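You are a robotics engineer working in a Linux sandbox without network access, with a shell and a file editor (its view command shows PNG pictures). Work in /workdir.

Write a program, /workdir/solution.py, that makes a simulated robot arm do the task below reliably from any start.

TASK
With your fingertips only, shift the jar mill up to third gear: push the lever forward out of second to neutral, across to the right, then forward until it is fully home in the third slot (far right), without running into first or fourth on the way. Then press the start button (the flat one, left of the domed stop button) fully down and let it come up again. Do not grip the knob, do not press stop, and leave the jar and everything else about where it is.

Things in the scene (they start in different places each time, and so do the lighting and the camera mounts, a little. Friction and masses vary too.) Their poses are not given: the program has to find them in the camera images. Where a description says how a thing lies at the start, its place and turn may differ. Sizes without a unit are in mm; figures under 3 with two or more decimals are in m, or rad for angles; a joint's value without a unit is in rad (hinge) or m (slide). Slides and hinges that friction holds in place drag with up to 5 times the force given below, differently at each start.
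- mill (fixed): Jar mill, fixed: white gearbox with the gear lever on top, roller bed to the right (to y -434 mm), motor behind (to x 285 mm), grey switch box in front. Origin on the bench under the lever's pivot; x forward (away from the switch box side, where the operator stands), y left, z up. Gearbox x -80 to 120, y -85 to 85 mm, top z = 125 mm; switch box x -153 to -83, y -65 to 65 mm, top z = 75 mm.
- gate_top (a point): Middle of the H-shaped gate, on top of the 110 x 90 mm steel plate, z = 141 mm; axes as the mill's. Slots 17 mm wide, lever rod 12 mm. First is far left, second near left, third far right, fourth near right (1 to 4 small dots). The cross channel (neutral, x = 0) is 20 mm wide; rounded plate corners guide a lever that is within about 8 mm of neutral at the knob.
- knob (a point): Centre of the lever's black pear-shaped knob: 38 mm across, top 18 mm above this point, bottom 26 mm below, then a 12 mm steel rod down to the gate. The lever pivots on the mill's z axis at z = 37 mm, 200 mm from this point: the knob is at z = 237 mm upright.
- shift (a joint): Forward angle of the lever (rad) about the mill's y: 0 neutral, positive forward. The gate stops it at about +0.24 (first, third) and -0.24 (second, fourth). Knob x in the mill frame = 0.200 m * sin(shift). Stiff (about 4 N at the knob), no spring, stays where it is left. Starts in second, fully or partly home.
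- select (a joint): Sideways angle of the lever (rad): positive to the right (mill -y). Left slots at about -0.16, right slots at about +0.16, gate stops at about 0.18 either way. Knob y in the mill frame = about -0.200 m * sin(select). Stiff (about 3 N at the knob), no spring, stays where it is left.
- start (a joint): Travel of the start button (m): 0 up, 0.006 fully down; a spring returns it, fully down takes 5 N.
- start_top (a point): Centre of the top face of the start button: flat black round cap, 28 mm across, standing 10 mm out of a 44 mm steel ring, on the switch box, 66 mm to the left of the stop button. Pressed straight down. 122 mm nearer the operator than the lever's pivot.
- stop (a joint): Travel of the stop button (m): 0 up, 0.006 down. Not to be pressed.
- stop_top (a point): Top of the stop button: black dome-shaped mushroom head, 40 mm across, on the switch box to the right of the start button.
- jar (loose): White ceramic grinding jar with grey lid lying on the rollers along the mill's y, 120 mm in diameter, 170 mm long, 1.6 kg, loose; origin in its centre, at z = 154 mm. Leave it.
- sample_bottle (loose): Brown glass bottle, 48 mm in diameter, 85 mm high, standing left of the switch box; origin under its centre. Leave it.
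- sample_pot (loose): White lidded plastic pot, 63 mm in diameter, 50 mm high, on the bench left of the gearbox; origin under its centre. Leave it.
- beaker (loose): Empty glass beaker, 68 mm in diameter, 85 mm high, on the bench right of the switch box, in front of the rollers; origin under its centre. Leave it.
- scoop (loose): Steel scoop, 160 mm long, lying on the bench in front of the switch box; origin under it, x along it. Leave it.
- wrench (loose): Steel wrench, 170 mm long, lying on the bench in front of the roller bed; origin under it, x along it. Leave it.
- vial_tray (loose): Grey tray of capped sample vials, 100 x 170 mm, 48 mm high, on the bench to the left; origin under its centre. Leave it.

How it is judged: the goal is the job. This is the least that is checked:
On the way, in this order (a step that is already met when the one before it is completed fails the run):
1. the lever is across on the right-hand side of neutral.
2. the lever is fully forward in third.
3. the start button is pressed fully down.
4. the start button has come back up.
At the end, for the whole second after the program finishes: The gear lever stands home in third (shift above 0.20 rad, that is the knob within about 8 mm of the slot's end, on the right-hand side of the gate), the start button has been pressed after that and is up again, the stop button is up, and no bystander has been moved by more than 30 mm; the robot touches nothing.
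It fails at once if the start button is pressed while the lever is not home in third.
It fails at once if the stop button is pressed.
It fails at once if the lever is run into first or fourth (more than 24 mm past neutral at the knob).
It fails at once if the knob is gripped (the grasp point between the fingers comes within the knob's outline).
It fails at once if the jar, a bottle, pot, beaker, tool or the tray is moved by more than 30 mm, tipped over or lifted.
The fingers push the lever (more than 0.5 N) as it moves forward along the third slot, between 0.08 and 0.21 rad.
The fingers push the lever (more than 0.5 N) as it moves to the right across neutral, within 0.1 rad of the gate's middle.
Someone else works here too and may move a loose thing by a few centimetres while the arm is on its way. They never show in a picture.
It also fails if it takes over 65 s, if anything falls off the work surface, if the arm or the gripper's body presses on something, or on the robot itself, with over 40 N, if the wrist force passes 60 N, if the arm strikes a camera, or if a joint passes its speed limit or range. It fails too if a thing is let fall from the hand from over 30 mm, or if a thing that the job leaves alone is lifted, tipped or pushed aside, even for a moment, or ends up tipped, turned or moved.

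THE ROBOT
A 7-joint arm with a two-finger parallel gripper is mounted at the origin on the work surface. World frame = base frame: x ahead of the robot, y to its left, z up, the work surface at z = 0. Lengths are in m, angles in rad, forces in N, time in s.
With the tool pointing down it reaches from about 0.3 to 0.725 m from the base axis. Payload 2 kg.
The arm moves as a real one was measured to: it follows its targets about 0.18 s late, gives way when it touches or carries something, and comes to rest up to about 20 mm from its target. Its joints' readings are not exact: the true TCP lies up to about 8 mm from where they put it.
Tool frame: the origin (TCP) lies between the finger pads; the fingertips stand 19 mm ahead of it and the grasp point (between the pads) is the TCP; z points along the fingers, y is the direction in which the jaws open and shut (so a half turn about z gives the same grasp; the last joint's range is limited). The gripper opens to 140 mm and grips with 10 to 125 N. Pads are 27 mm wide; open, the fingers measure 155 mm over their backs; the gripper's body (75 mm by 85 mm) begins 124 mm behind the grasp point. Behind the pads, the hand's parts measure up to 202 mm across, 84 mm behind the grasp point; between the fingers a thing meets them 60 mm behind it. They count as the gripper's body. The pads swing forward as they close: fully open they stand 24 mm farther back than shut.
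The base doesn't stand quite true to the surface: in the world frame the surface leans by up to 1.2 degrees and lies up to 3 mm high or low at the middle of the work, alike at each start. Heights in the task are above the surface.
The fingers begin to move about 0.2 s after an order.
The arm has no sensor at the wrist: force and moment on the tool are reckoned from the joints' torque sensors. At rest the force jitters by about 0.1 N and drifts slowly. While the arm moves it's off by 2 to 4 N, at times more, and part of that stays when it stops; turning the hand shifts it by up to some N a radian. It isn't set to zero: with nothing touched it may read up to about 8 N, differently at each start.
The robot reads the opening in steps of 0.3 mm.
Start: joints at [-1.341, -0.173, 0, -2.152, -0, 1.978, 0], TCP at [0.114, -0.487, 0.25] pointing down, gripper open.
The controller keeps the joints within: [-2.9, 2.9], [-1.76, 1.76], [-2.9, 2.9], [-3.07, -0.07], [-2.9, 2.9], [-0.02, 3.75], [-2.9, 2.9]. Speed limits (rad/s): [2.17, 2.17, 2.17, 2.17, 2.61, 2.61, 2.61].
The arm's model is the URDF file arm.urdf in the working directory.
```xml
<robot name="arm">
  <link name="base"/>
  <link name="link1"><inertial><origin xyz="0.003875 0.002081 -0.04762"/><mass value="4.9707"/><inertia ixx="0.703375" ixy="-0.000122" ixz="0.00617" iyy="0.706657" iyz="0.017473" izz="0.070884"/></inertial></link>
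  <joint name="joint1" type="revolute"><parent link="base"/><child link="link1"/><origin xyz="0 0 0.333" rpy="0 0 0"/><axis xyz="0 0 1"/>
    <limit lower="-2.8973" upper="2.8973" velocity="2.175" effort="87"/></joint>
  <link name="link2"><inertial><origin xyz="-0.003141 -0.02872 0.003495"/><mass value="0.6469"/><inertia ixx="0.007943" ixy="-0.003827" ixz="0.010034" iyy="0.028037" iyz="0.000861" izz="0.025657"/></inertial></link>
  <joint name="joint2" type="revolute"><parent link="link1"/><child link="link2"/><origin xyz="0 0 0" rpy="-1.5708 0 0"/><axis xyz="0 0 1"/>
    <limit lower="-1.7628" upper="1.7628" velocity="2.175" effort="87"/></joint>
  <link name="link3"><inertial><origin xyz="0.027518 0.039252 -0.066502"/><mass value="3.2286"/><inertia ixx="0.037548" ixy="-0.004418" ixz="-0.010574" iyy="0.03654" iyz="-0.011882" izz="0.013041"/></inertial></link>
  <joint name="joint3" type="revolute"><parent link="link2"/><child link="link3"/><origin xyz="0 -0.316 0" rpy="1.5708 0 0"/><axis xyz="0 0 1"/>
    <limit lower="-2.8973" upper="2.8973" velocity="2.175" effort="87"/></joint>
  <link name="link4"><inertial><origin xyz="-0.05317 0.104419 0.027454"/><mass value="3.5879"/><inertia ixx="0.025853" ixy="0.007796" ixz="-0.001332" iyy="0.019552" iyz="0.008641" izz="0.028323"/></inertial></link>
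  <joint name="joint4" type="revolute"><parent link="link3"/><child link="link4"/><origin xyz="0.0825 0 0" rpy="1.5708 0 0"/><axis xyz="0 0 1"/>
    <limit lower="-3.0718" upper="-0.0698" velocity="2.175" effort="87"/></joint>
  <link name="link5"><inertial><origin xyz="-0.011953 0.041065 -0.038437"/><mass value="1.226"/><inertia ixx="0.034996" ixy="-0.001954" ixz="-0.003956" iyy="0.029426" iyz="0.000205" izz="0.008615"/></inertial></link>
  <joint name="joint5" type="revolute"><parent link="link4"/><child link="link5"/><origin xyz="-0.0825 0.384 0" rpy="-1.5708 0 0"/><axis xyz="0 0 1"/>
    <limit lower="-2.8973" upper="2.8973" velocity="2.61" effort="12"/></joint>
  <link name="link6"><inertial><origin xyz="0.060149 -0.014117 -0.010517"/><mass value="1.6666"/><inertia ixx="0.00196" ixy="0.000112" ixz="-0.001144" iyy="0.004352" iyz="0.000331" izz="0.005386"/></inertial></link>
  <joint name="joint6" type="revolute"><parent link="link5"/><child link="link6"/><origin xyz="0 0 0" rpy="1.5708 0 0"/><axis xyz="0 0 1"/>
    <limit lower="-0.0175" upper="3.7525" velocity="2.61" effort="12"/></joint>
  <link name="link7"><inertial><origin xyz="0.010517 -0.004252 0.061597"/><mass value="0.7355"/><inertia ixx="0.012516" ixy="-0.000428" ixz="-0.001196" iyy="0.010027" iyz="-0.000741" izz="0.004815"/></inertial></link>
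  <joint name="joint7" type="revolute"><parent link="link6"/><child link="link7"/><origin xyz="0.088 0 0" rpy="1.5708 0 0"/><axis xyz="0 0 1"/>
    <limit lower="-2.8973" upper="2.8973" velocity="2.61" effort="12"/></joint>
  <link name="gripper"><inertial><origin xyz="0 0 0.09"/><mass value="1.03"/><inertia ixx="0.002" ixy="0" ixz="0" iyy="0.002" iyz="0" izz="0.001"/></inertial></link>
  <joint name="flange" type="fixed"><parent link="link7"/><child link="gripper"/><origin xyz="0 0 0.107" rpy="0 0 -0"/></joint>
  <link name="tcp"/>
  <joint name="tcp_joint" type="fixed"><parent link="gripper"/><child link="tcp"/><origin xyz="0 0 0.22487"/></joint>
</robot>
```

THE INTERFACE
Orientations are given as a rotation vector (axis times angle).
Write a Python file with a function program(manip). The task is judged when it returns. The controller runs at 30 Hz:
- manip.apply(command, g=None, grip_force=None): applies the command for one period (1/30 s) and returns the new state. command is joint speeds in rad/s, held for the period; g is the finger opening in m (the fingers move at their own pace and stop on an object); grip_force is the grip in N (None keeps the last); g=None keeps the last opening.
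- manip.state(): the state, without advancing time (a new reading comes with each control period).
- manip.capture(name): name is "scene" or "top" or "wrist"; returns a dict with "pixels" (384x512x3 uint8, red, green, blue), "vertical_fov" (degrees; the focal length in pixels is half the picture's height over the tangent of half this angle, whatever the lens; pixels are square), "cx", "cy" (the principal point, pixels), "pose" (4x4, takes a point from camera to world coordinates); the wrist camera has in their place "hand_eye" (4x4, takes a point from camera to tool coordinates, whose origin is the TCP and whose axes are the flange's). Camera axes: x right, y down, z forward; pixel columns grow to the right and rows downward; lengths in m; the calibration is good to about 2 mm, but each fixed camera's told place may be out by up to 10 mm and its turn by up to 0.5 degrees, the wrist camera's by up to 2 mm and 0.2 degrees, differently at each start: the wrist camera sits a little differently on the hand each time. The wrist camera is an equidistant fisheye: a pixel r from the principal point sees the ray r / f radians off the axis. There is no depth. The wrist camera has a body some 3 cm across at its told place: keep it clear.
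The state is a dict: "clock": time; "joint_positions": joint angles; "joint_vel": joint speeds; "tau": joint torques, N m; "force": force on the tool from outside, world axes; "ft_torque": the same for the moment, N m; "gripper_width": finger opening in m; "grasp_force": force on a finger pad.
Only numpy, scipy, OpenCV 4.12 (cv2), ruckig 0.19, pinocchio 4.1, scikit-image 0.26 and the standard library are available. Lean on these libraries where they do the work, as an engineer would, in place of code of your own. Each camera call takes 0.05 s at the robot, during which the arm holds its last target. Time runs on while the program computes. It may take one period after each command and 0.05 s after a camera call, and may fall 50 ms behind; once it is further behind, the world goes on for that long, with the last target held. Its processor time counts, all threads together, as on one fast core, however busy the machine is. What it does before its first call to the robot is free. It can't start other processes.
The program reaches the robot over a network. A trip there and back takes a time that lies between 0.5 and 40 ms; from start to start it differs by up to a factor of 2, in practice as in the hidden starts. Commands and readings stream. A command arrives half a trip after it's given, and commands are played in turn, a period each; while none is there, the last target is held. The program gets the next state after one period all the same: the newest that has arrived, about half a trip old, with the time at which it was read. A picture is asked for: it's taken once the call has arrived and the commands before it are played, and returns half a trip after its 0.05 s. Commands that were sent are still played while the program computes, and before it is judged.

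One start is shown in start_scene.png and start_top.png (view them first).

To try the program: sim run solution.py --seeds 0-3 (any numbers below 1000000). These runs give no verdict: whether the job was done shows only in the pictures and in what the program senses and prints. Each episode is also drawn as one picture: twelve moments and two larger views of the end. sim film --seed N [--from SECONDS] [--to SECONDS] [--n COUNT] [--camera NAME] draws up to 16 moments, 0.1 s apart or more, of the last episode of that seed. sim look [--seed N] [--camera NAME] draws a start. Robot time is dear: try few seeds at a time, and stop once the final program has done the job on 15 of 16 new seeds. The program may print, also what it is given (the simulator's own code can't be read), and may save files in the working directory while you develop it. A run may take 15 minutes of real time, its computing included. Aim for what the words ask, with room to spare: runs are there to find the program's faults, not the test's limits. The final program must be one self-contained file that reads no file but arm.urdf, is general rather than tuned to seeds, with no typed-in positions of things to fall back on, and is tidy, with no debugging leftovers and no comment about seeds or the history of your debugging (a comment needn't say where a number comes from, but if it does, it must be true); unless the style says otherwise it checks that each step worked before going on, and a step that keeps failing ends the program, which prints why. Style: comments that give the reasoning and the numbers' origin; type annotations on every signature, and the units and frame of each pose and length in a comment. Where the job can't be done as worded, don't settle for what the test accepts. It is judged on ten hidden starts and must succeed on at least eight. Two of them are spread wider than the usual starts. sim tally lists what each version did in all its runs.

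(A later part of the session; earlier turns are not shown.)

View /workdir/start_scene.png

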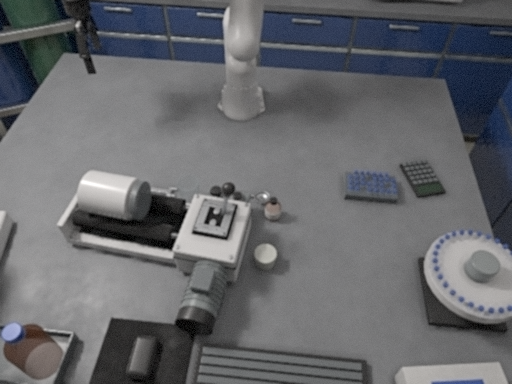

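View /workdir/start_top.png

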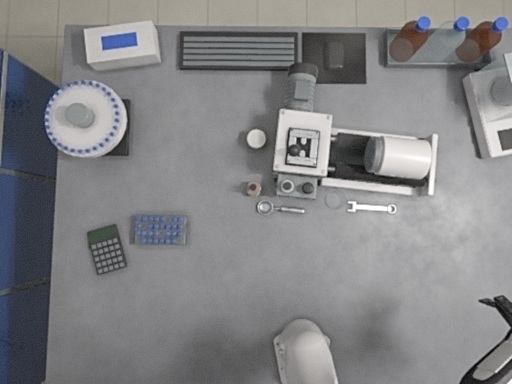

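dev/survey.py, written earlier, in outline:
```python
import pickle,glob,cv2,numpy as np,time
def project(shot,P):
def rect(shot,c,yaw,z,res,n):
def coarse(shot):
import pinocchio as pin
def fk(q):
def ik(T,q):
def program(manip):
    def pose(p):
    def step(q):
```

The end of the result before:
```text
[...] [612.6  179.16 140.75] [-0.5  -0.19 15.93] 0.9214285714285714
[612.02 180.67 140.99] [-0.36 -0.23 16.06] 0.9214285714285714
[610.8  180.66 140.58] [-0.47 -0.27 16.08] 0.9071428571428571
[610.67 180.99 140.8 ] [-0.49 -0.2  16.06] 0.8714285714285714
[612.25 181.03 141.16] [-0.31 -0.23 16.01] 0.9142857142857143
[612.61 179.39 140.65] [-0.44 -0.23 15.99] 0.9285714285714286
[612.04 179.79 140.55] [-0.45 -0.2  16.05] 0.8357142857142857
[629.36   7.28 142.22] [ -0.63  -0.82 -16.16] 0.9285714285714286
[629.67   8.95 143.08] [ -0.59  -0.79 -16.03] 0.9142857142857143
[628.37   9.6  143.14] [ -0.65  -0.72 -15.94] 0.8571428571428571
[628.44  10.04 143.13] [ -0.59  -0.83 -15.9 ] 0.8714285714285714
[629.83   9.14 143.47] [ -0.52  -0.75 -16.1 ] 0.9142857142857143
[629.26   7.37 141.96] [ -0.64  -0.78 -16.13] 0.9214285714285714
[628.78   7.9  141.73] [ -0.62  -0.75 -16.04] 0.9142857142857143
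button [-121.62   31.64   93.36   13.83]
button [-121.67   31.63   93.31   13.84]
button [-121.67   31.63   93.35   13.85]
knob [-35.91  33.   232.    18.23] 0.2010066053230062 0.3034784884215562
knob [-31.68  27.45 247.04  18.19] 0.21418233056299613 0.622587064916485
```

```bash
cd /workdir; cat > solution.py <<'E'
"""Shift the jar mill from second to third gear with the shut fingertips, then press start.

The top camera finds the mill roughly. From then on the wrist camera measures the mill and the
knob before and after every push, so the errors of the fixed camera and of the joint readings drop
out, and the next push is always chosen from where the knob is seen to be.

Units are m, rad, N and s unless a comment says otherwise. The frames are:
  world   the robot's base, as the joint readings give it
  mill    on the bench under the lever's pivot: x forward, y left, z up
  tool    at the TCP: z along the fingers, y the way the jaws open
  camera  x right, y down, z forward
A pose named a_b takes a point from frame b to frame a.
"""
from collections import deque
from typing import Any, Callable, Iterator, Optional

import cv2
import numpy as np
import pinocchio as pin
import ruckig
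from scipy.ndimage import map_coordinates
from scipy.optimize import least_squares

Array = np.ndarray
FORWARD, LEFT, UP = np.eye(3)  # unit vectors, mill frame (UP also serves in the world frame)

# The mill as the task gives it (m, mill frame).
GEARBOX = (-0.080, 0.120, -0.085, 0.085)  # x from, x to, y from, y to
PLATE = (-0.055, 0.055, -0.045, 0.045)
GEARBOX_Z = 0.125
GATE = np.array([0.0, 0.0, 0.141])
PIVOT_Z = 0.037
LEVER = 0.200
KNOB_RADIUS = 0.019
HOME_X = LEVER * np.sin(0.24)  # the knob at the end of a forward slot
SLOT_Y = LEVER * np.sin(0.16)  # the knob in line with the left slots; minus this, the right ones
BUTTON_RADIUS = 0.014
BUTTON_TRAVEL = 0.006

# What the task leaves out, measured by fitting wrist pictures from several poses (m, mill frame).
LID = (-0.0795, 0.119, -0.0842, 0.0842)  # the gearbox lid's outline lies on its rounded edge
LID_Z = 0.122
COLLAR = (-0.0595, 0.0595, -0.0495, 0.0495)  # the black frame under the gate plate
COLLAR_Z = 0.136
OPENING = (-0.031, 0.031, -0.0244, 0.0244)  # the outer edges of the H
KNOB_OUTLINE = 0.0184  # radius of the knob's outline, seen from above
BUTTON = np.array([-0.122, 0.033, 0.093])  # top of the start button (x and y follow from the task)

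# The hand points down with its jaws along the slots for the whole job (rotation, tool to mill).
# The broad back of a finger then leads along the slots, and the camera rides on the right, where
# the fingers do not hide the knob in any push.
MILL_TOOL = np.array([[0.0, 1.0, 0.0], [1.0, 0.0, 0.0], [0.0, 0.0, -1.0]])
TIP_AHEAD = 0.019  # m, fingertips ahead of the TCP (given)
TIP_HALF = np.array([0.0073, 0.0135, 0.0])  # m, shut tips along mill x (measured) and y (given)
TRAVEL_Z = 0.300  # m, mill frame: TCP height at which the tips clear the knob's top by 26 mm
DT = 1 / 30  # s, control period


class StepFailed(Exception):
    """A step did not work and going on would be unsafe or pointless."""


def transform(a_b: pin.SE3, points: Array) -> Array:
    """Take points (..., 3; m) from frame b to frame a."""
    return points @ a_b.rotation.T + a_b.translation


def grid(xs: Array, ys: Array, z: float) -> Array:
    """All the points (x, y, z), shaped (len(xs), len(ys), 3); m, in the caller's frame."""
    return np.stack(np.broadcast_arrays(xs[:, None], ys[None, :], z), axis=-1)


def on_lever(points: Array) -> Array:
    """The knob's centre when it stands over the given points (..., 3; m, mill frame)."""
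    knobs = points.copy()
    knobs[..., 2] = PIVOT_Z + np.sqrt(LEVER**2 - points[..., 0]**2 - points[..., 1]**2)
    return knobs


# ---------------------------------------------------------------------------------------- seeing

class Picture:
    """A grey picture with its lens and its pose world_camera (m)."""

    def __init__(self, shot: dict, world_tool: pin.SE3) -> None:
        self.on_wrist = "hand_eye" in shot
        self.world_camera = (world_tool * pin.SE3(np.array(shot["hand_eye"])) if self.on_wrist
                             else pin.SE3(np.array(shot["pose"])))
        self.tool_camera = world_tool.inverse() * self.world_camera
        grey = cv2.cvtColor(shot["pixels"], cv2.COLOR_RGB2GRAY).astype(np.float32)
        self.grey = cv2.GaussianBlur(grey, (0, 0), 0.8)  # px; just enough to calm the pixel noise
        self.focal = grey.shape[0] / 2 / np.tan(np.radians(shot["vertical_fov"]) / 2)  # px
        self.centre = np.array([shot["cx"], shot["cy"]])  # px

    def project(self, world_frame: pin.SE3, points: Array) -> Array:
        """Pixels (column, row) of points (..., 3; m) given in the frame at world_frame."""
        p = transform(self.world_camera.inverse() * world_frame, points)
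        if not self.on_wrist:
            return self.centre + self.focal * p[..., :2] / p[..., 2:]
        off_axis = np.linalg.norm(p[..., :2], axis=-1, keepdims=True) + 1e-12
        return self.centre + self.focal * np.arctan2(off_axis, p[..., 2:]) * p[..., :2] / off_axis

    def brightness(self, pixels: Array) -> Array:
        """Grey levels (0 to 255) at pixels (..., 2; column, row)."""
        return map_coordinates(self.grey, [pixels[..., 1], pixels[..., 0]], order=1, mode="nearest")

    def eye(self, world_mill: pin.SE3) -> Array:
        """The camera's place (m, mill frame)."""
        return world_mill.actInv(self.world_camera.translation)

    def clear_of_hand(self, world_mill: pin.SE3, points: Array) -> Array:
        """Which points (n, 3; m, mill frame) are in the wrist picture, not behind the shut hand."""
        column, row = self.project(world_mill, points).T
        # The fingertips' and the knuckles' edges on the camera's side (m, tool frame).
        landmarks = np.array([[-TIP_HALF[1], 0.0, TIP_AHEAD], [-0.020, 0.0, -0.040]])
        tip, knuckle = self.project(self.world_camera * self.tool_camera.inverse(), landmarks)
        # The shut pads show some 20 px wide; the rest is room for the camera's mounting error.
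        behind_pads = (row > tip[1] - 8) & (np.abs(column - tip[0]) < 30)
        inside = (row > 4) & (column > 4) & (column < self.grey.shape[1] - 5)
        return inside & (row < knuckle[1]) & ~behind_pads

    def outline_score(self, world_mill: pin.SE3, points: Array, steps: Array) -> Array:
        """How well outlines fit: 1 if it gets brighter along the step at every point, 0 by chance.

        points (..., n, 3) and steps (n, 3) are in m, mill frame. Contrast saturates at about 15
        grey levels, so a complete faint outline beats a few glaring edges.
        """
        rise = (self.brightness(self.project(world_mill, points + steps))
                - self.brightness(self.project(world_mill, points - steps)))
        return np.tanh(rise / 15).mean(axis=-1)


def find_mill_roughly(picture: Picture) -> pin.SE3:
    """world_mill (m) from the top camera, good to about 30 mm and 3 degrees.

    A plan of the bench at the gearbox's height is matched with a sketch of the mill's light and
    dark areas, at every turn that leaves the switch box towards the robot.
    """
    cell, half = 0.004, 44  # m, about one pixel; and the sketch's half size in cells
    # World frame; covers the arm's reach plus the sketch's half size.
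    places = grid(np.arange(0.10, 1.0, cell), np.arange(-0.65, 0.65, cell), GEARBOX_Z)
    plan = picture.brightness(picture.project(pin.SE3.Identity(), places))
    areas = [((-0.105, 0.140, -0.105, 0.105), 0.45),  # m, mill frame, and lightness: bench around
             ((-0.035, 0.055, -0.160, -0.100), 0.10),  # black rollers
             (GEARBOX, 1.0), (PLATE, 0.45), (OPENING, 0.15)]
    span = np.arange(-half, half + 1) * cell
    best, world_mill = -1.0, pin.SE3.Identity()
    for turn in np.radians(np.arange(-75, 76, 3)):
        rotation = pin.exp3(turn * UP)
        x, y, _ = np.moveaxis(grid(span, span, 0.0) @ rotation, -1, 0)
        sketch = np.full(x.shape, np.nan, np.float32)
        for (x0, x1, y0, y1), lightness in areas:
            sketch[(x > x0) & (x < x1) & (y > y0) & (y < y1)] = lightness
        sketch = np.nan_to_num(sketch - np.nanmean(sketch))
        _, score, _, (j, i) = cv2.minMaxLoc(cv2.matchTemplate(plan, sketch, cv2.TM_CCOEFF_NORMED))
        if score > best:
            best, world_mill = score, pin.SE3(rotation, places[i + half, j + half] - GEARBOX_Z * UP)
    # The mill scores about 0.6. A weak match is let through, since the wrist camera checks it.
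    if best < 0.3:
        raise StepFailed(f"the top camera does not show the mill (match {best:.2f})")
    return world_mill


def mill_edges(eye: Array) -> tuple[Array, Array]:
    """Points on the mill's clear edges as seen from eye, and unit steps from dark to light.

    All in m, mill frame.
    """
    points, normals = [], []
    along_all = np.linspace(0.1, 0.9, 16)  # shares of a side's length, short of the corners
    along_slots = np.array([0.08, 0.16, 0.24, 0.76, 0.84, 0.92])  # either side of the H's tongue
    for box, height, outside_lighter in ((LID, LID_Z, -1), (COLLAR, COLLAR_Z, 1),
                                         (OPENING, GATE[2], 1)):
        x0, x1, y0, y1 = box
        corners = np.array([[x0, y0, height], [x0, y1, height], [x1, y1, height], [x1, y0, height]])
        for a, b, outward in zip(corners, np.roll(corners, -1, 0), (-FORWARD, LEFT, FORWARD, -LEFT)):
            along = along_slots if box is OPENING and outward[0] else along_all
            side = a + along[:, None] * (b - a)
            if (eye - a) @ outward > 0:  # the wall under this edge faces the camera
                if box is LID:
                    continue  # white on white: no dependable edge
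                if box is COLLAR:
                    side[:, 2] = GEARBOX_Z  # the black ends at the wall's foot
            points.append(side)
            normals.append(np.tile(outside_lighter * outward, (len(side), 1)))
    return np.vstack(points), np.vstack(normals)


def slide_onto_mill(picture: Picture, world_mill: pin.SE3) -> pin.SE3:
    """Shift a rough world_mill (m) along the bench until its edges meet the wrist picture's."""
    points, normals = mill_edges(picture.eye(world_mill))
    span = np.arange(-0.045, 0.046, 0.003)  # m; the top camera's and the arm's errors add up to 0.03
    shifts = grid(span, span, 0.0).reshape(-1, 3)
    scores = picture.outline_score(world_mill, points + shifts[:, None], 0.003 * normals)
    return world_mill * pin.SE3(np.eye(3), shifts[scores.argmax()])


def fit_mill(picture: Picture, guess: pin.SE3, tilt_doubt: float) -> pin.SE3:
    """Refine the guess at world_mill (m) on the edges in a wrist picture.

    One picture from above tells the tilt only weakly, so the guess's tilt is held to within about
    tilt_doubt (rad).
    """
    points, normals = mill_edges(picture.eye(guess))
    visible = picture.clear_of_hand(guess, points)
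    points, normals = points[visible], normals[visible]

    def moved(change: Array) -> pin.SE3:
        """The guess, shifted (m, mill frame) and turned (rotation vector) about the gate."""
        rotation = pin.exp3(change[3:])
        return guess * pin.SE3(rotation, change[:3] + GATE - rotation @ GATE)

    def misfit(change: Array) -> Array:
        """Distances (px) across the edges from the model to where they were found."""
        return ((picture.project(moved(change), points) - edges) * across).sum(axis=1)[found]

    def cost(change: Array) -> Array:
        """The misfit, levelling off beyond 1 px as the knob hides some edges, and the tilt prior."""
        distances = misfit(change)
        return np.r_[distances / (1 + distances**2)**0.35, change[3:5] / tilt_doubt]

    change = np.zeros(6)
    for reach in (8, 4, 2):  # px, how far to each side an edge is sought
        pixels = picture.project(moved(change), points)
        across = picture.project(moved(change), points + 0.001 * normals) - pixels
        across /= np.linalg.norm(across, axis=1, keepdims=True)
        offsets = np.arange(-reach, reach + 0.1, 0.25)
        scan = pixels + offsets[:, None, None] * across
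        rise = picture.brightness(scan + across) - picture.brightness(scan - across)
        steepest = offsets[rise.argmax(axis=0)]
        edges = pixels + steepest[:, None] * across
        found = (rise.max(axis=0) > 8) & (np.abs(steepest) < reach)  # 8 grey levels: above noise
        change = least_squares(cost, change, x_scale=0.01, max_nfev=12).x
    matched = int((np.abs(misfit(change)) < 1.0).sum())
    if matched < max(30, 0.55 * len(points)):
        raise StepFailed(f"only {matched} of {len(points)} edge points of the mill were matched")
    return moved(change)


def circle(axis: Array) -> Array:
    """Unit vectors (40, 3) all round a roughly upright axis; mill frame."""
    first = np.cross(axis, FORWARD)
    plane = np.array([first, np.cross(axis, first)])
    plane /= np.linalg.norm(plane, axis=1, keepdims=True)
    angles = np.linspace(0, 2 * np.pi, 40, endpoint=False)
    return np.c_[np.cos(angles), np.sin(angles)] @ plane


def find_knob(picture: Picture, world_mill: pin.SE3) -> Array:
    """The knob's centre (m, mill frame): the best dark disc among the places the lever can take."""
    knob = on_lever(np.zeros(3))
    # Half length, half width and spacing (m): the whole gate first, then round the best place.
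    for half_x, half_y, spacing in ((0.056, 0.044, 0.002), (0.003, 0.003, 0.0003)):
        knobs = on_lever(knob + grid(np.arange(-half_x, half_x + 1e-6, spacing),
                                     np.arange(-half_y, half_y + 1e-6, spacing), 0.0).reshape(-1, 3))
        ring = circle(knob - picture.eye(world_mill))
        scores = picture.outline_score(world_mill, knobs[:, None] + KNOB_OUTLINE * ring,
                                       max(spacing, 0.0006) * ring)
        knob = knobs[scores.argmax()]
    if scores.max() < 0.4:
        raise StepFailed(f"the knob cannot be made out (outline score {scores.max():.2f})")
    return knob


def button_height(picture: Picture, world_mill: pin.SE3) -> float:
    """Height of the start button's top (m, mill frame), from an oblique wrist picture.

    Only the far rim is used: on the near side the cap's wall blends with its top.
    """
    ring = circle(UP)
    away = (BUTTON - picture.eye(world_mill)) * [1, 1, 0]
    ring = ring[ring @ away > 0.4 * np.linalg.norm(away)]
    rises = np.arange(-0.012, 0.0121, 0.0005)
    rims = BUTTON + BUTTON_RADIUS * ring + rises[:, None, None] * UP
    scores = picture.outline_score(world_mill, rims, 0.0004 * ring)
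    if scores.max() < 0.15:
        raise StepFailed("the start button is not where the mill's pose puts it")
    return float(BUTTON[2] + rises[scores.argmax()])


# ---------------------------------------------------------------------------------------- moving

def profile(start: Array, goal: Array, speed: float, acceleration: float) -> Iterator[Array]:
    """One point per period of a smooth, straight, rest-to-rest move, in the arguments' units."""
    n = len(start)
    request, path = ruckig.InputParameter(n), ruckig.Trajectory(n)
    request.current_position, request.target_position = start.tolist(), goal.tolist()
    request.max_velocity = [speed] * n
    request.max_acceleration = [acceleration] * n
    request.max_jerk = [acceleration / 0.15] * n  # s: ramps about as long as the arm's lag
    request.synchronization = ruckig.Synchronization.Phase
    ruckig.Ruckig(n).calculate(request, path)
    for k in range(1, int(path.duration / DT) + 2):
        yield np.array(path.at_time(min(k * DT, path.duration))[0])


class Arm:
    """Makes the measured joints, not just the controller's targets, follow the wanted ones.

    The arm stops short by friction and gives way under load, so the target is led by the integral
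    of the error. That error is taken against what was wanted one lag ago, so that the lag itself
    does not wind the integral up.
    """

    LAG = 6  # periods: the given 0.18 s, plus the network
    GAIN = 2.0  # 1/s; gain times lag is 0.4, about the most that settles without overshoot
    MAX_LEAD = 0.25  # rad, bound on the integral
    MAX_SPEED = 1.5  # rad/s, well under every joint's limit
    GRIP = 30.0  # N; keeps the pads together so that they back each other up

    def __init__(self, manip: Any) -> None:
        self.model = pin.buildModelFromUrdf("arm.urdf")
        self.data = self.model.createData()
        self.tcp = self.model.getFrameId("tcp")
        self.manip = manip
        self.state = manip.state()
        self.target = self.joints()  # rad, what the controller has been sent
        self.wanted = deque([self.target] * (self.LAG + 1), maxlen=self.LAG + 1)  # rad, newest last
        self.lead = np.zeros(7)  # rad
        self.forces = deque([self.state["force"]], maxlen=3)  # N, world axes

    def joints(self) -> Array:
        """The measured joint angles (rad)."""
        return np.array(self.state["joint_positions"])

    def force(self) -> Array:
        """The force on the tool over the last 0.1 s (N, world axes), with its unknown offset."""
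        return np.mean(self.forces, axis=0)

    def pose(self, joints: Array) -> pin.SE3:
        """world_tool (m) at the given joint angles (rad)."""
        pin.framesForwardKinematics(self.model, self.data, joints)
        return self.data.oMf[self.tcp].copy()

    def solve(self, world_tool: pin.SE3) -> Array:
        """Joint angles (rad) for world_tool (m), by damped least squares from the present ones."""
        joints = self.wanted[-1].copy()
        for _ in range(200):
            now = self.pose(joints)
            error = np.r_[world_tool.translation - now.translation,
                          pin.log3(world_tool.rotation @ now.rotation.T)]
            if np.abs(error).max() < 1e-5:
                return joints
            jacobian = pin.computeFrameJacobian(self.model, self.data, joints, self.tcp,
                                                pin.LOCAL_WORLD_ALIGNED)
            jacobian[:, 2] = 0  # joint 3 is held, which keeps the elbow upright
            change = jacobian.T @ np.linalg.solve(jacobian @ jacobian.T + 1e-4 * np.eye(6), error)
            joints = np.clip(joints + change / max(1.0, np.abs(change).max() / 0.2),
                             self.model.lowerPositionLimit + 0.1, self.model.upperPositionLimit - 0.1)
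        raise StepFailed(f"the arm cannot reach {np.round(world_tool.translation, 3)} (m, world)")

    def step(self, joints: Array) -> None:
        """Spend one period heading for the given joint angles (rad)."""
        self.wanted.append(joints)
        self.lead = np.clip(self.lead + self.GAIN * DT * (self.wanted[0] - self.joints()),
                            -self.MAX_LEAD, self.MAX_LEAD)
        speeds = np.clip((joints + self.lead - self.target) / DT, -self.MAX_SPEED, self.MAX_SPEED)
        self.target = self.target + speeds * DT
        self.state = self.manip.apply(speeds, g=0.0, grip_force=self.GRIP)
        self.forces.append(self.state["force"])

    def hold(self, seconds: float) -> None:
        """Keep working towards the last wanted joint angles."""
        for _ in range(round(seconds / DT)):
            self.step(self.wanted[-1])

    def halt(self) -> None:
        """Accept the present place as the wanted one, so that the arm presses no harder."""
        self.wanted.extend([self.joints()] * (self.LAG + 1))

    def swing(self, world_tool: pin.SE3) -> None:
        """Move through free space to world_tool (m), straight in joint space."""
        for joints in profile(self.wanted[-1], self.solve(world_tool), 1.0, 2.0):  # rad/s, rad/s^2
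            self.step(joints)

    def picture(self, camera: str) -> Picture:
        """Take a picture; the arm should be at rest."""
        shot = self.manip.capture(camera)
        self.state = self.manip.state()
        return Picture(shot, self.pose(self.joints()))


# --------------------------------------------------------------------------------------- the job

class Operator:
    """Works the mill. Places here are of the TCP or the knob's centre, in m in the mill frame."""

    FREE_SPEED = 0.15  # m/s
    PUSH_SPEED = 0.03  # m/s
    CREEP_SPEED = 0.012  # m/s, where a hard stop is expected
    GAP = 0.014  # m, left between fingers and knob when coming down beside it and going up
    NEUTRAL_BAND = 0.005  # m at the knob; the cross channel lets about 0.008 through (given)
    SLOT_BAND = 0.004  # m at the knob; the rod's play in a slot comes to 0.0048 there
    HOME_BAND = 0.004  # m at the knob; half of what the task allows
    LEVER_FORCE_LIMIT = 34.0  # N; the lever drags with up to 20 N, and the wrist may take 60 N
    END_STOP_FORCE = 7.0  # N more than the drag; the reading errs by 2 to 4 N in motion (given)
    BUTTON_FORCE = 12.0  # N; the 5 N it takes, the reading's 4 N error, and some to spare
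    LAST_PUSH_TIME = 44.0  # s; a push begun later would leave no time for the button within 65 s

    def __init__(self, arm: Arm) -> None:
        self.arm = arm
        self.world_mill = find_mill_roughly(arm.picture("top"))

    def world_tool(self, place: Array) -> pin.SE3:
        """The hand's working pose (m, world frame) with the TCP at place."""
        return self.world_mill * pin.SE3(MILL_TOOL, place)

    def place(self) -> Array:
        """Where the TCP is measured to be."""
        return self.world_mill.actInv(self.arm.pose(self.arm.joints()).translation)

    def wanted_place(self) -> Array:
        """Where the TCP was last asked to be."""
        return self.world_mill.actInv(self.arm.pose(self.arm.wanted[-1]).translation)

    def gauge(self, direction: Array) -> Callable[[], float]:
        """A gauge, zeroed now, of the force (N) that resists motion along a mill-frame direction."""
        zero, axis = self.arm.force(), self.world_mill.rotation @ direction
        return lambda: float((zero - self.arm.force()) @ axis)

    def move(self, goal: Array, speed: float, settle: float = 0.0,
             stop: Optional[Callable[[], bool]] = None) -> bool:
        """Go straight to goal (speed in m/s) and stay settle s. False if stop() cut it short."""
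        path = list(profile(self.wanted_place(), goal, speed, 0.6))  # m/s^2
        for place in path + [goal] * round(settle / DT):
            self.arm.step(self.arm.solve(self.world_tool(place)))
            if stop is not None and stop():
                self.arm.halt()
                return False
        return True

    def look(self, first: bool = False) -> tuple[Picture, Array]:
        """Measure the mill's pose anew with the wrist camera; return the picture and the knob."""
        for _ in range(3):
            picture = self.arm.picture("wrist")
            try:
                # Tilt (rad): at first the bench's lean is unknown, later it is all but settled.
                world_mill = (fit_mill(picture, slide_onto_mill(picture, self.world_mill), 0.02)
                              if first else fit_mill(picture, self.world_mill, 0.002))
                knob = find_knob(picture, world_mill)
            except StepFailed as failure:
                reason = str(failure)
                self.arm.hold(0.2)
            else:
                self.world_mill = world_mill
                return picture, knob
        raise StepFailed(f"in three wrist pictures running, {reason}")

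    def survey(self) -> Array:
        """Bring the wrist camera over the gate, measure the mill, and return the knob's place."""
        # The hand rises first, to pass well over the jar, and stays 25 mm over its travelling
        # height until the mill's true height is known.
        viewpoint = np.array([-0.020, 0.070, TRAVEL_Z + 0.025])
        raised = self.arm.pose(self.arm.joints())
        raised.translation[2] = viewpoint[2]
        self.arm.swing(raised)
        self.arm.swing(self.world_tool(viewpoint))
        self.arm.hold(0.7)
        return self.look(first=True)[1]

    def come_down_at(self, goal: Array) -> None:
        """Go to goal over the top of the knob, and settle there without touching anything."""
        for place in (self.wanted_place(), goal):
            self.move(np.r_[place[:2], TRAVEL_Z], self.FREE_SPEED)
        resistance = self.gauge(-UP)
        # 12 N is three times the reading's usual error in motion.
        if not self.move(goal, self.FREE_SPEED, 0.7, lambda: resistance() > 12.0):
            raise StepFailed("the fingers met something on their way down")

    def touching(self, knob: Array, direction: Array) -> Array:
        """The TCP's place when the fingertips just touch the knob, to push it along direction."""
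        # The tips reach 12 mm below the knob's widest part, so that they cannot ride up over it.
        return (on_lever(knob) - direction * (KNOB_RADIUS + TIP_HALF @ np.abs(direction))
                + (TIP_AHEAD - 0.012) * UP)

    def push(self, knob: Array, direction: Array, level: float, to_end: bool = False) -> Array:
        """Push the knob until knob @ direction is level (m); return where it is afterwards.

        With to_end, level is where the slot ends, and the push goes on until that is felt.
        """
        self.come_down_at(self.touching(knob, direction) - self.GAP * direction)
        knob = self.look()[1]
        resistance = self.gauge(direction)
        # The first stroke ends 4 mm short, more than the camera's mounting error, because what is
        # left can be seen and made up, while too much cannot be taken back from this side.
        goal = self.touching(knob + (level - 0.004 - knob @ direction) * direction, direction)
        free = self.move(goal, self.PUSH_SPEED, 0.5, lambda: resistance() > self.LEVER_FORCE_LIMIT)
        limit = min(resistance() + self.END_STOP_FORCE, self.LEVER_FORCE_LIMIT)
        for _ in range(3):
            remaining = level - self.look()[1] @ direction
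            if not free or (remaining < 0.0012 and not to_end):  # m; about what the camera resolves
                break
            stroke = remaining + (0.003 if to_end else 0.0)  # m; past the end, to be sure to meet it
            free = self.move(self.wanted_place() + stroke * direction, self.CREEP_SPEED, 0.4,
                             lambda: resistance() > limit)
            if to_end:
                break
        self.move(self.wanted_place() - self.GAP * direction, self.FREE_SPEED, 0.5)
        return self.look()[1]

    def in_third(self, knob: Array) -> bool:
        """Whether the knob stands home in the far right slot."""
        return bool(knob[0] > HOME_X - self.HOME_BAND and knob[1] < -SLOT_Y / 2)

    def shift_to_third(self, knob: Array) -> None:
        """Push the lever through the gate; a push that fell short is simply chosen again."""
        while not self.in_third(knob):
            if self.arm.state["clock"] > self.LAST_PUSH_TIME:
                raise StepFailed(f"the knob is still at {np.round(knob[:2] * 1000)} mm in the "
                                 "gate, and there is no time for another push")
            in_line = knob[1] < -SLOT_Y + self.SLOT_BAND
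            in_slot = knob[1] < -SLOT_Y / 2 and knob[0] > HOME_X / 2
            if in_line or in_slot:
                step, knob = "into third", self.push(knob, FORWARD, HOME_X, to_end=True)
            elif abs(knob[0]) < self.NEUTRAL_BAND:
                step, knob = "across", self.push(knob, -LEFT, SLOT_Y)
            else:
                step, knob = "to neutral", self.push(knob, -np.sign(knob[0]) * FORWARD, 0.0)
            print(f"Pushed {step}: shift {np.arcsin(knob[0] / LEVER):+.3f} rad, "
                  f"select {np.arcsin(-knob[1] / LEVER):+.3f} rad.")

    def press_start(self) -> None:
        """Press the start button to its stop, let go, and see that it has come up."""
        hover = BUTTON + (TIP_AHEAD + 0.022) * UP  # high enough to leave the cap's far rim in view
        self.come_down_at(hover)
        for _ in range(2):
            resistance = self.gauge(-UP)
            # The goal lies 6 mm under the button's stop, so that it is force that ends the move.
            bottom = BUTTON + (TIP_AHEAD - BUTTON_TRAVEL) * UP
            met = not self.move(bottom - 0.006 * UP, self.CREEP_SPEED, 0.5,
                                lambda: resistance() > self.BUTTON_FORCE)
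            self.arm.hold(0.3)
            force, short = resistance(), self.place()[2] - bottom[2]  # N, m
            self.move(hover, self.FREE_SPEED, 0.3)
            print(f"Pressed start with {force:.1f} N, {short * 1000:+.1f} mm from its expected stop.")
            if met and abs(short) < 0.004:  # m; what the camera's mount and the fit may err in height
                return
        raise StepFailed("the start button's stop was not felt where it should be, twice")

    def withdraw(self) -> None:
        """Lift the hand straight up, clear of everything."""
        raised = self.arm.pose(self.arm.wanted[-1])
        for height in profile(raised.translation[2:].copy(), np.array([TRAVEL_Z]), self.FREE_SPEED, 0.6):
            raised.translation[2] = height[0]
            self.arm.step(self.arm.solve(raised))
        self.arm.hold(0.5)

    def check_result(self) -> None:
        """See from the side that the lever is in third and the start button is up again."""
        self.move(np.r_[self.wanted_place()[:2], TRAVEL_Z], self.FREE_SPEED)
        self.move(np.array([0.040, 0.040, TRAVEL_Z]), self.FREE_SPEED, 0.6)
        picture, knob = self.look()
        sunk = BUTTON[2] - button_height(picture, self.world_mill)
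        print(f"sunk {sunk*1000:.1f}", knob)


def program(manip: Any) -> None:
    """Do the job, or stop clear of the mill and say why not."""
    arm = Arm(manip)
    try:
        operator = Operator(arm)
        operator.shift_to_third(operator.survey())
        operator.press_start()
        operator.check_result()
    except StepFailed as failure:
        print(f"Stopped: {failure}.")
E
cat > dev/off.py <<'E'
import sys,pickle,glob,time; sys.path.insert(0,'.')
from solution import *
sys.path.insert(0,'dev'); from survey import fk
np.set_printoptions(precision=2,suppress=True,linewidth=160)
for f in sorted(glob.glob('data/s_*.pkl')):
    d=pickle.load(open(f,'rb')); t=time.process_time()
    W=find_mill_roughly(Picture(d['top'],pin.SE3.Identity())); print(W.translation,time.process_time()-t)
    for i,s in enumerate(d['shots']):
        t=time.process_time(); p=Picture(s['wrist'],pin.SE3(fk(s['q'])))
        W=fit_mill(p,slide_onto_mill(p,W),.02) if i==0 else fit_mill(p,W,.002)
        k=find_knob(p,W); r=circle(k-p.eye(W))
        print(W.act(GATE)*1e3,np.degrees(pin.rpy.matrixToRpy(W.rotation)),k*1e3,p.outline_score(W,k+KNOB_OUTLINE*r,.0006*r).round(2),button_height(p,W),round(time.process_time()-t,3))
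E
python3 dev/off.py
```

```text
[0.59 0.19 0.  ] 0.08460016200000009
[612.72 179.1  141.04] [-0.33  0.16 15.89] [-36.9   34.2  230.57] 0.83 0.08650000000000001 0.13
[612.02 180.66 141.49] [-0.31  0.12 16.08] [-36.    34.5  230.68] 0.9 0.0825 0.051
[610.74 180.66 141.08] [-0.36  0.08 16.08] [-35.7   32.5  231.09] 0.93 0.0855 0.05
[610.44 180.9  141.5 ] [-0.4   0.05 16.07] [-36.    32.9  230.96] 0.96 0.08850000000000001 0.055
[612.21 181.09 141.56] [-0.38  0.05 16.07] [-36.    33.9  230.79] 0.8 0.08850000000000001 0.052
[612.72 179.34 140.85] [-0.38  0.06 15.95] [-37.7  33.7 230.5] 0.78 0.09100000000000001 0.051
[612.12 179.79 140.79] [-0.38  0.05 16.03] [-36.8   33.4  230.73] 0.87 0.09050000000000001 0.051
[0.62 0.02 0.  ] 0.07227005700000011
[629.35   7.14 142.51] [ -0.32  -0.59 -16.12] [-23.4   32.5  232.95] 0.89 0.08800000000000001 0.101
[629.71   8.89 143.15] [ -0.34  -0.6  -16.01] [-23.2   32.2  233.02] 0.9 0.081 0.041
[628.29   9.67 143.5 ] [ -0.35  -0.61 -15.89] [-22.8   30.8  233.29] 0.96 0.08700000000000001 0.042
[628.2   10.06 143.81] [ -0.36  -0.62 -15.79] [-23.5  30.9 233.2] 0.92 0.08850000000000001 0.044
[629.92   9.06 143.41] [ -0.37  -0.62 -16.09] [-22.    32.2  233.16] 0.9 0.081 0.048
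[629.29   7.19 141.92] [ -0.37  -0.63 -16.12] [-23.4   32.5  232.95] 0.91 0.09000000000000001 0.048
[628.8    7.81 141.72] [ -0.39  -0.63 -16.01] [-23.7   31.9  233.01] 0.88 0.09250000000000001 0.045
```

```bash
cd /workdir; python3 - <<'E'
s=open('solution.py').read()
a=s.index("    def withdraw(self)")
s=s[:a]+'''    def inspect(self) -> float:
        """Make sure that the lever is in third; return the start button's height (m, mill frame)."""
        # From over the right slots the button shows at a slant, so that its travel comes to 2 px.
        for place in (self.wanted_place(), -SLOT_Y * LEFT):
            self.move(np.r_[place[:2], TRAVEL_Z], self.FREE_SPEED)
        self.arm.hold(0.7)
        picture, knob = self.look()
        if not self.in_third(knob):
            raise StepFailed(f"the knob is at {np.round(knob[:2] * 1000)} mm, not home in third")
        return button_height(picture, self.world_mill)

    def start_mill(self) -> None:
        """Press start, having seen third gear engaged, and see the button come up again."""
        height = self.inspect()
        self.press_start()
        sunk = height - self.inspect()
        if sunk > 0.6 * BUTTON_TRAVEL:
            raise StepFailed(f"the start button seems to have stayed {sunk * 1000:.1f} mm down")
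        print(f"Done: third gear, and start is back up (to within {abs(sunk) * 1000:.1f} mm).")


def program(manip: Any) -> None:
    """Do the job, or stop clear of the mill and say why not."""
    arm = Arm(manip)
    try:
        operator = Operator(arm)
        operator.shift_to_third(operator.survey())
        operator.start_mill()
    except StepFailed as failure:
        print(f"Stopped: {failure}.")
        with suppress(StepFailed):  # at the edge of its reach the arm rises as far as it can
            arm.rise()
        arm.hold(0.5)
'''
s=s.replace("from typing","from contextlib import suppress\nfrom typing")
s=s.replace('''    def picture(self, camera''','''    def rise(self) -> None:
        """Lift the hand straight up to the height that is safe anywhere over the mill."""
        start = self.pose(self.wanted[-1])
        goal = np.r_[start.translation[:2], SAFE_Z]
        for place in profile(start.translation, goal, 0.2, 0.8):  # m/s, m/s^2
            self.step(self.solve(pin.SE3(start.rotation, place)))

    def picture(self, camera''')
a=s.index("        # The hand rises first"); b=s.index("        self.arm.hold(0.7)\n        return self.look(first")
s=s[:a]+'''        self.arm.rise()  # first, so as to pass well over the jar
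        # The camera sits 77 mm to the right of the TCP, so this puts it nearly over the gate.
        self.arm.swing(self.world_tool(np.array([-0.020, 0.070, SAFE_Z])))
'''+s[b:]
s=s.replace("DT = 1 / 30","SAFE_Z = 0.325  # m, world frame: the same, with room for the bench's lean and the arm's error\nDT = 1 / 30")
s=s.replace('"""Press the start button to its stop, let go, and see that it has come up."""','"""Press the start button until its stop is felt, and let go."""')
s=s.replace("(TIP_AHEAD + 0.022) * UP  # high enough to leave the cap's far rim in view","(TIP_AHEAD + self.GAP) * UP")
open('solution.py','w').write(s)
E
cat > dev/tail.py <<'E'

import pickle
_program=program; _look=Operator.look
def program(manip):
    log=[]; shots=[]; ops=[]
    np.set_printoptions(precision=1,suppress=True,linewidth=200)
    class W:
        def state(s): return manip.state()
        def capture(s,n):
            r=manip.capture(n); shots.append(dict(shot=r,name=n,state=manip.state())); return r
        def apply(s,c,**k):
            r=manip.apply(c,**k); log.append((c,r)); return r
    def look(self,*a,**k):
        p,knob=_look(self,*a,**k); Wm=self.world_mill; r=circle(knob-p.eye(Wm))
        shots[-1].update(W=Wm.homogeneous,knob=knob)
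        print('  t%.1f'%self.arm.state['clock'],'gate',Wm.act(GATE)*1e3,np.degrees(pin.rpy.matrixToRpy(Wm.rotation)),'knob',knob[:2]*1e3,'sc %.2f'%p.outline_score(Wm,knob+KNOB_OUTLINE*r,.0006*r),'tcp-knob',(self.place()-knob)*1e3,'F',self.arm.force()@Wm.rotation)
        return p,knob
    Operator.look=look
    try: _program(W())
    finally:
        tag="%.5f"%shots[0]['shot']['pose'][0][3]; print(tag)
        pickle.dump(dict(log=log,shots=shots),open(f"data/r_{tag}.pkl","wb"))
E
cat solution.py dev/tail.py > dev/logged.py; sim run dev/logged.py --seeds 0-1
```

```text
seed 0: ran (51.73 s, 0.2 s of it while the program computed)
  peaks (forces smoothed over 0.04 s; joint_speed as a share of its limit): {'wrist_N': 9.74, 'joint_speed': 0.5}
  printed:
      t3.9 gate [629.2   7.2 142.1] [ -0.7  -0.4 -16.3] knob [-24.   31.9] sc 0.91 tcp-knob [ 2.9 41.9 93.2] F [-2.7 -4.  -3.9]
      t6.9 gate [628.6   9.  143.4] [ -0.7  -0.4 -16. ] knob [-22.5  31.5] sc 0.67 tcp-knob [-40.3  -0.4   4.7] F [-2.  -4.6 -5.2]
      t8.7 gate [628.3   8.  142.4] [ -0.7  -0.5 -15.9] knob [-12.2  33.2] sc 0.57 tcp-knob [-20.4  -0.9   9.5] F [-7.3 -4.5 -0.9]
      t10.3 gate [627.9   7.7 141.8] [ -0.7  -0.5 -16.1] knob [ 4.3 31. ] sc 0.59 tcp-knob [-20.8   1.4  10.5] F [-6.9 -6.2  1.9]
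      t11.6 gate [627.2   8.7 142.5] [ -0.7  -0.5 -15.9] knob [ 4.9 30.3] sc 0.70 tcp-knob [-28.2   0.9   3.8] F [-0.5 -6.1 -4.2]
    Pushed to neutral: shift +0.025 rad, select -0.152 rad.
      t14.7 gate [628.1   7.8 142.3] [ -0.7  -0.5 -16.1] knob [ 5.4 31.6] sc 0.96 tcp-knob [-1.2 45.5  7.9] F [-0.8 -5.9 -4.8]
      t17.9 gate [626.9   7.1 141.3] [ -0.7  -0.5 -16.2] knob [  5.6 -22. ] sc 0.77 tcp-knob [-0.1 26.5  6.4] F [-1.5 -2.2 -0.3]
      t19.4 gate [626.7   7.  141.4] [ -0.7  -0.5 -16. ] knob [  5.9 -29.7] sc 0.84 tcp-knob [-0.3 26.6  7. ] F [-0.3 -0.1 -1.8]
      t20.1 gate [626.8   6.9 141.5] [ -0.7  -0.5 -16.3] knob [  5.9 -30. ] sc 0.83 tcp-knob [-0.4 26.7  7. ] F [-0.3  1.2 -2.2]
      t21.8 gate [627.    7.4 141.5] [ -0.7  -0.5 -16.2] knob [  5.6 -30.3] sc 0.80 tcp-knob [-0.4 27.3  7.1] F [ 0.   0.1 -5.3]
    Pushed across: shift +0.028 rad, select +0.152 rad.
      t24.9 gate [627.1   8.4 143.1] [ -0.7  -0.5 -15.8] knob [  5.9 -30. ] sc 0.65 tcp-knob [-42.2  -1.6   5. ] F [-2.2 -5.7 -3.6]
      t27.4 gate [626.8   7.  141.3] [ -0.7  -0.5 -16.4] knob [ 41.4 -28.8] sc 0.74 tcp-knob [-21.6   0.1   8. ] F [-6.4 -7.7 -1.4]
      t29.8 gate [626.9   7.4 141.1] [ -0.7  -0.5 -16. ] knob [ 41.7 -29.3] sc 0.69 tcp-knob [-22.2   0.6   8.4] F [-5.5 -7.9 -2.1]
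    Pushed into third: shift +0.210 rad, select +0.147 rad.
      t32.7 gate [626.5   7.8 141.4] [ -0.7  -0.5 -16.1] knob [ 41.9 -30.2] sc 0.71 tcp-knob [-41.9   0.6   5.9] F [-1.1 -5.5 -4.3]
      t33.9 gate [626.2   7.2 140.9] [ -0.7  -0.5 -15.9] knob [ 43.3 -29.7] sc 0.65 tcp-knob [-25.3   1.2   7.8] F [-3.5 -4.5 -2.1]
      t36.1 gate [626.4   7.3 140.7] [ -0.7  -0.6 -16.1] knob [-12.    4.3] sc 0.50 tcp-knob [ 28.7 -34.8  -0.4] F [-1.3 -5.1 -0.5]
    Pushed into third: shift -0.060 rad, select -0.022 rad.
      t39.4 gate [627.7   8.8 143.9] [ -0.7  -0.5 -16.1] knob [ 41.7 -30.3] sc 0.97 tcp-knob [-96.4  32.7   9.4] F [-2.1 -4.5 -4.8]
      t41.2 gate [626.2   8.1 141.8] [ -0.8  -0.5 -15.7] knob [ 42.5 -30.6] sc 0.97 tcp-knob [-70.5   0.2  13.5] F [-2.6 -2.4 -2.9]
      t42.3 gate [625.4   8.5 142.7] [ -0.7  -0.5 -16. ] knob [ 42.3 -30.5] sc 0.94 tcp-knob [-85.2   0.   13.3] F [ 1.1 -4.7 -5. ]
    Pushed to neutral: shift +0.213 rad, select +0.153 rad.
      t45.4 gate [626.1   7.9 141.9] [ -0.8  -0.5 -16.1] knob [ 42.8 -30.5] sc 0.74 tcp-knob [-40.7   0.6   7.8] F [-0.6 -6.  -5.7]
      t46.7 gate [626.4   7.3 141.2] [ -0.8  -0.5 -16.4] knob [ 41.2 -29.7] sc 0.68 tcp-knob [-22.8  -0.6   6.3] F [-4.4 -7.2 -2.5]
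      t49.1 gate [626.5   7.2 141.2] [ -0.8  -0.5 -15.9] knob [ 40.9 -30.3] sc 0.69 tcp-knob [-22.7  -0.8   6.4] F [-3.8 -4.5 -3.9]
    Pushed into third: shift +0.206 rad, select +0.152 rad.
    Stopped: the knob is still at [ 41. -30.] mm in the gate, and there is no time for another push.
    0.39992
seed 1: ran (2.76 s, 0.06 s of it while the program computed)
  peaks (forces smoothed over 0.04 s; joint_speed as a share of its limit): {'wrist_N': 1.77, 'joint_speed': 0.21}
  printed:
    Stopped: the arm cannot reach [0.6 0.3 0.3] (m, world).
    0.37758
seed 0 drawn, picture: /workdir/pics/film_10_0.png
seed 1 drawn, picture: /workdir/pics/film_10_1.png
2 run
```

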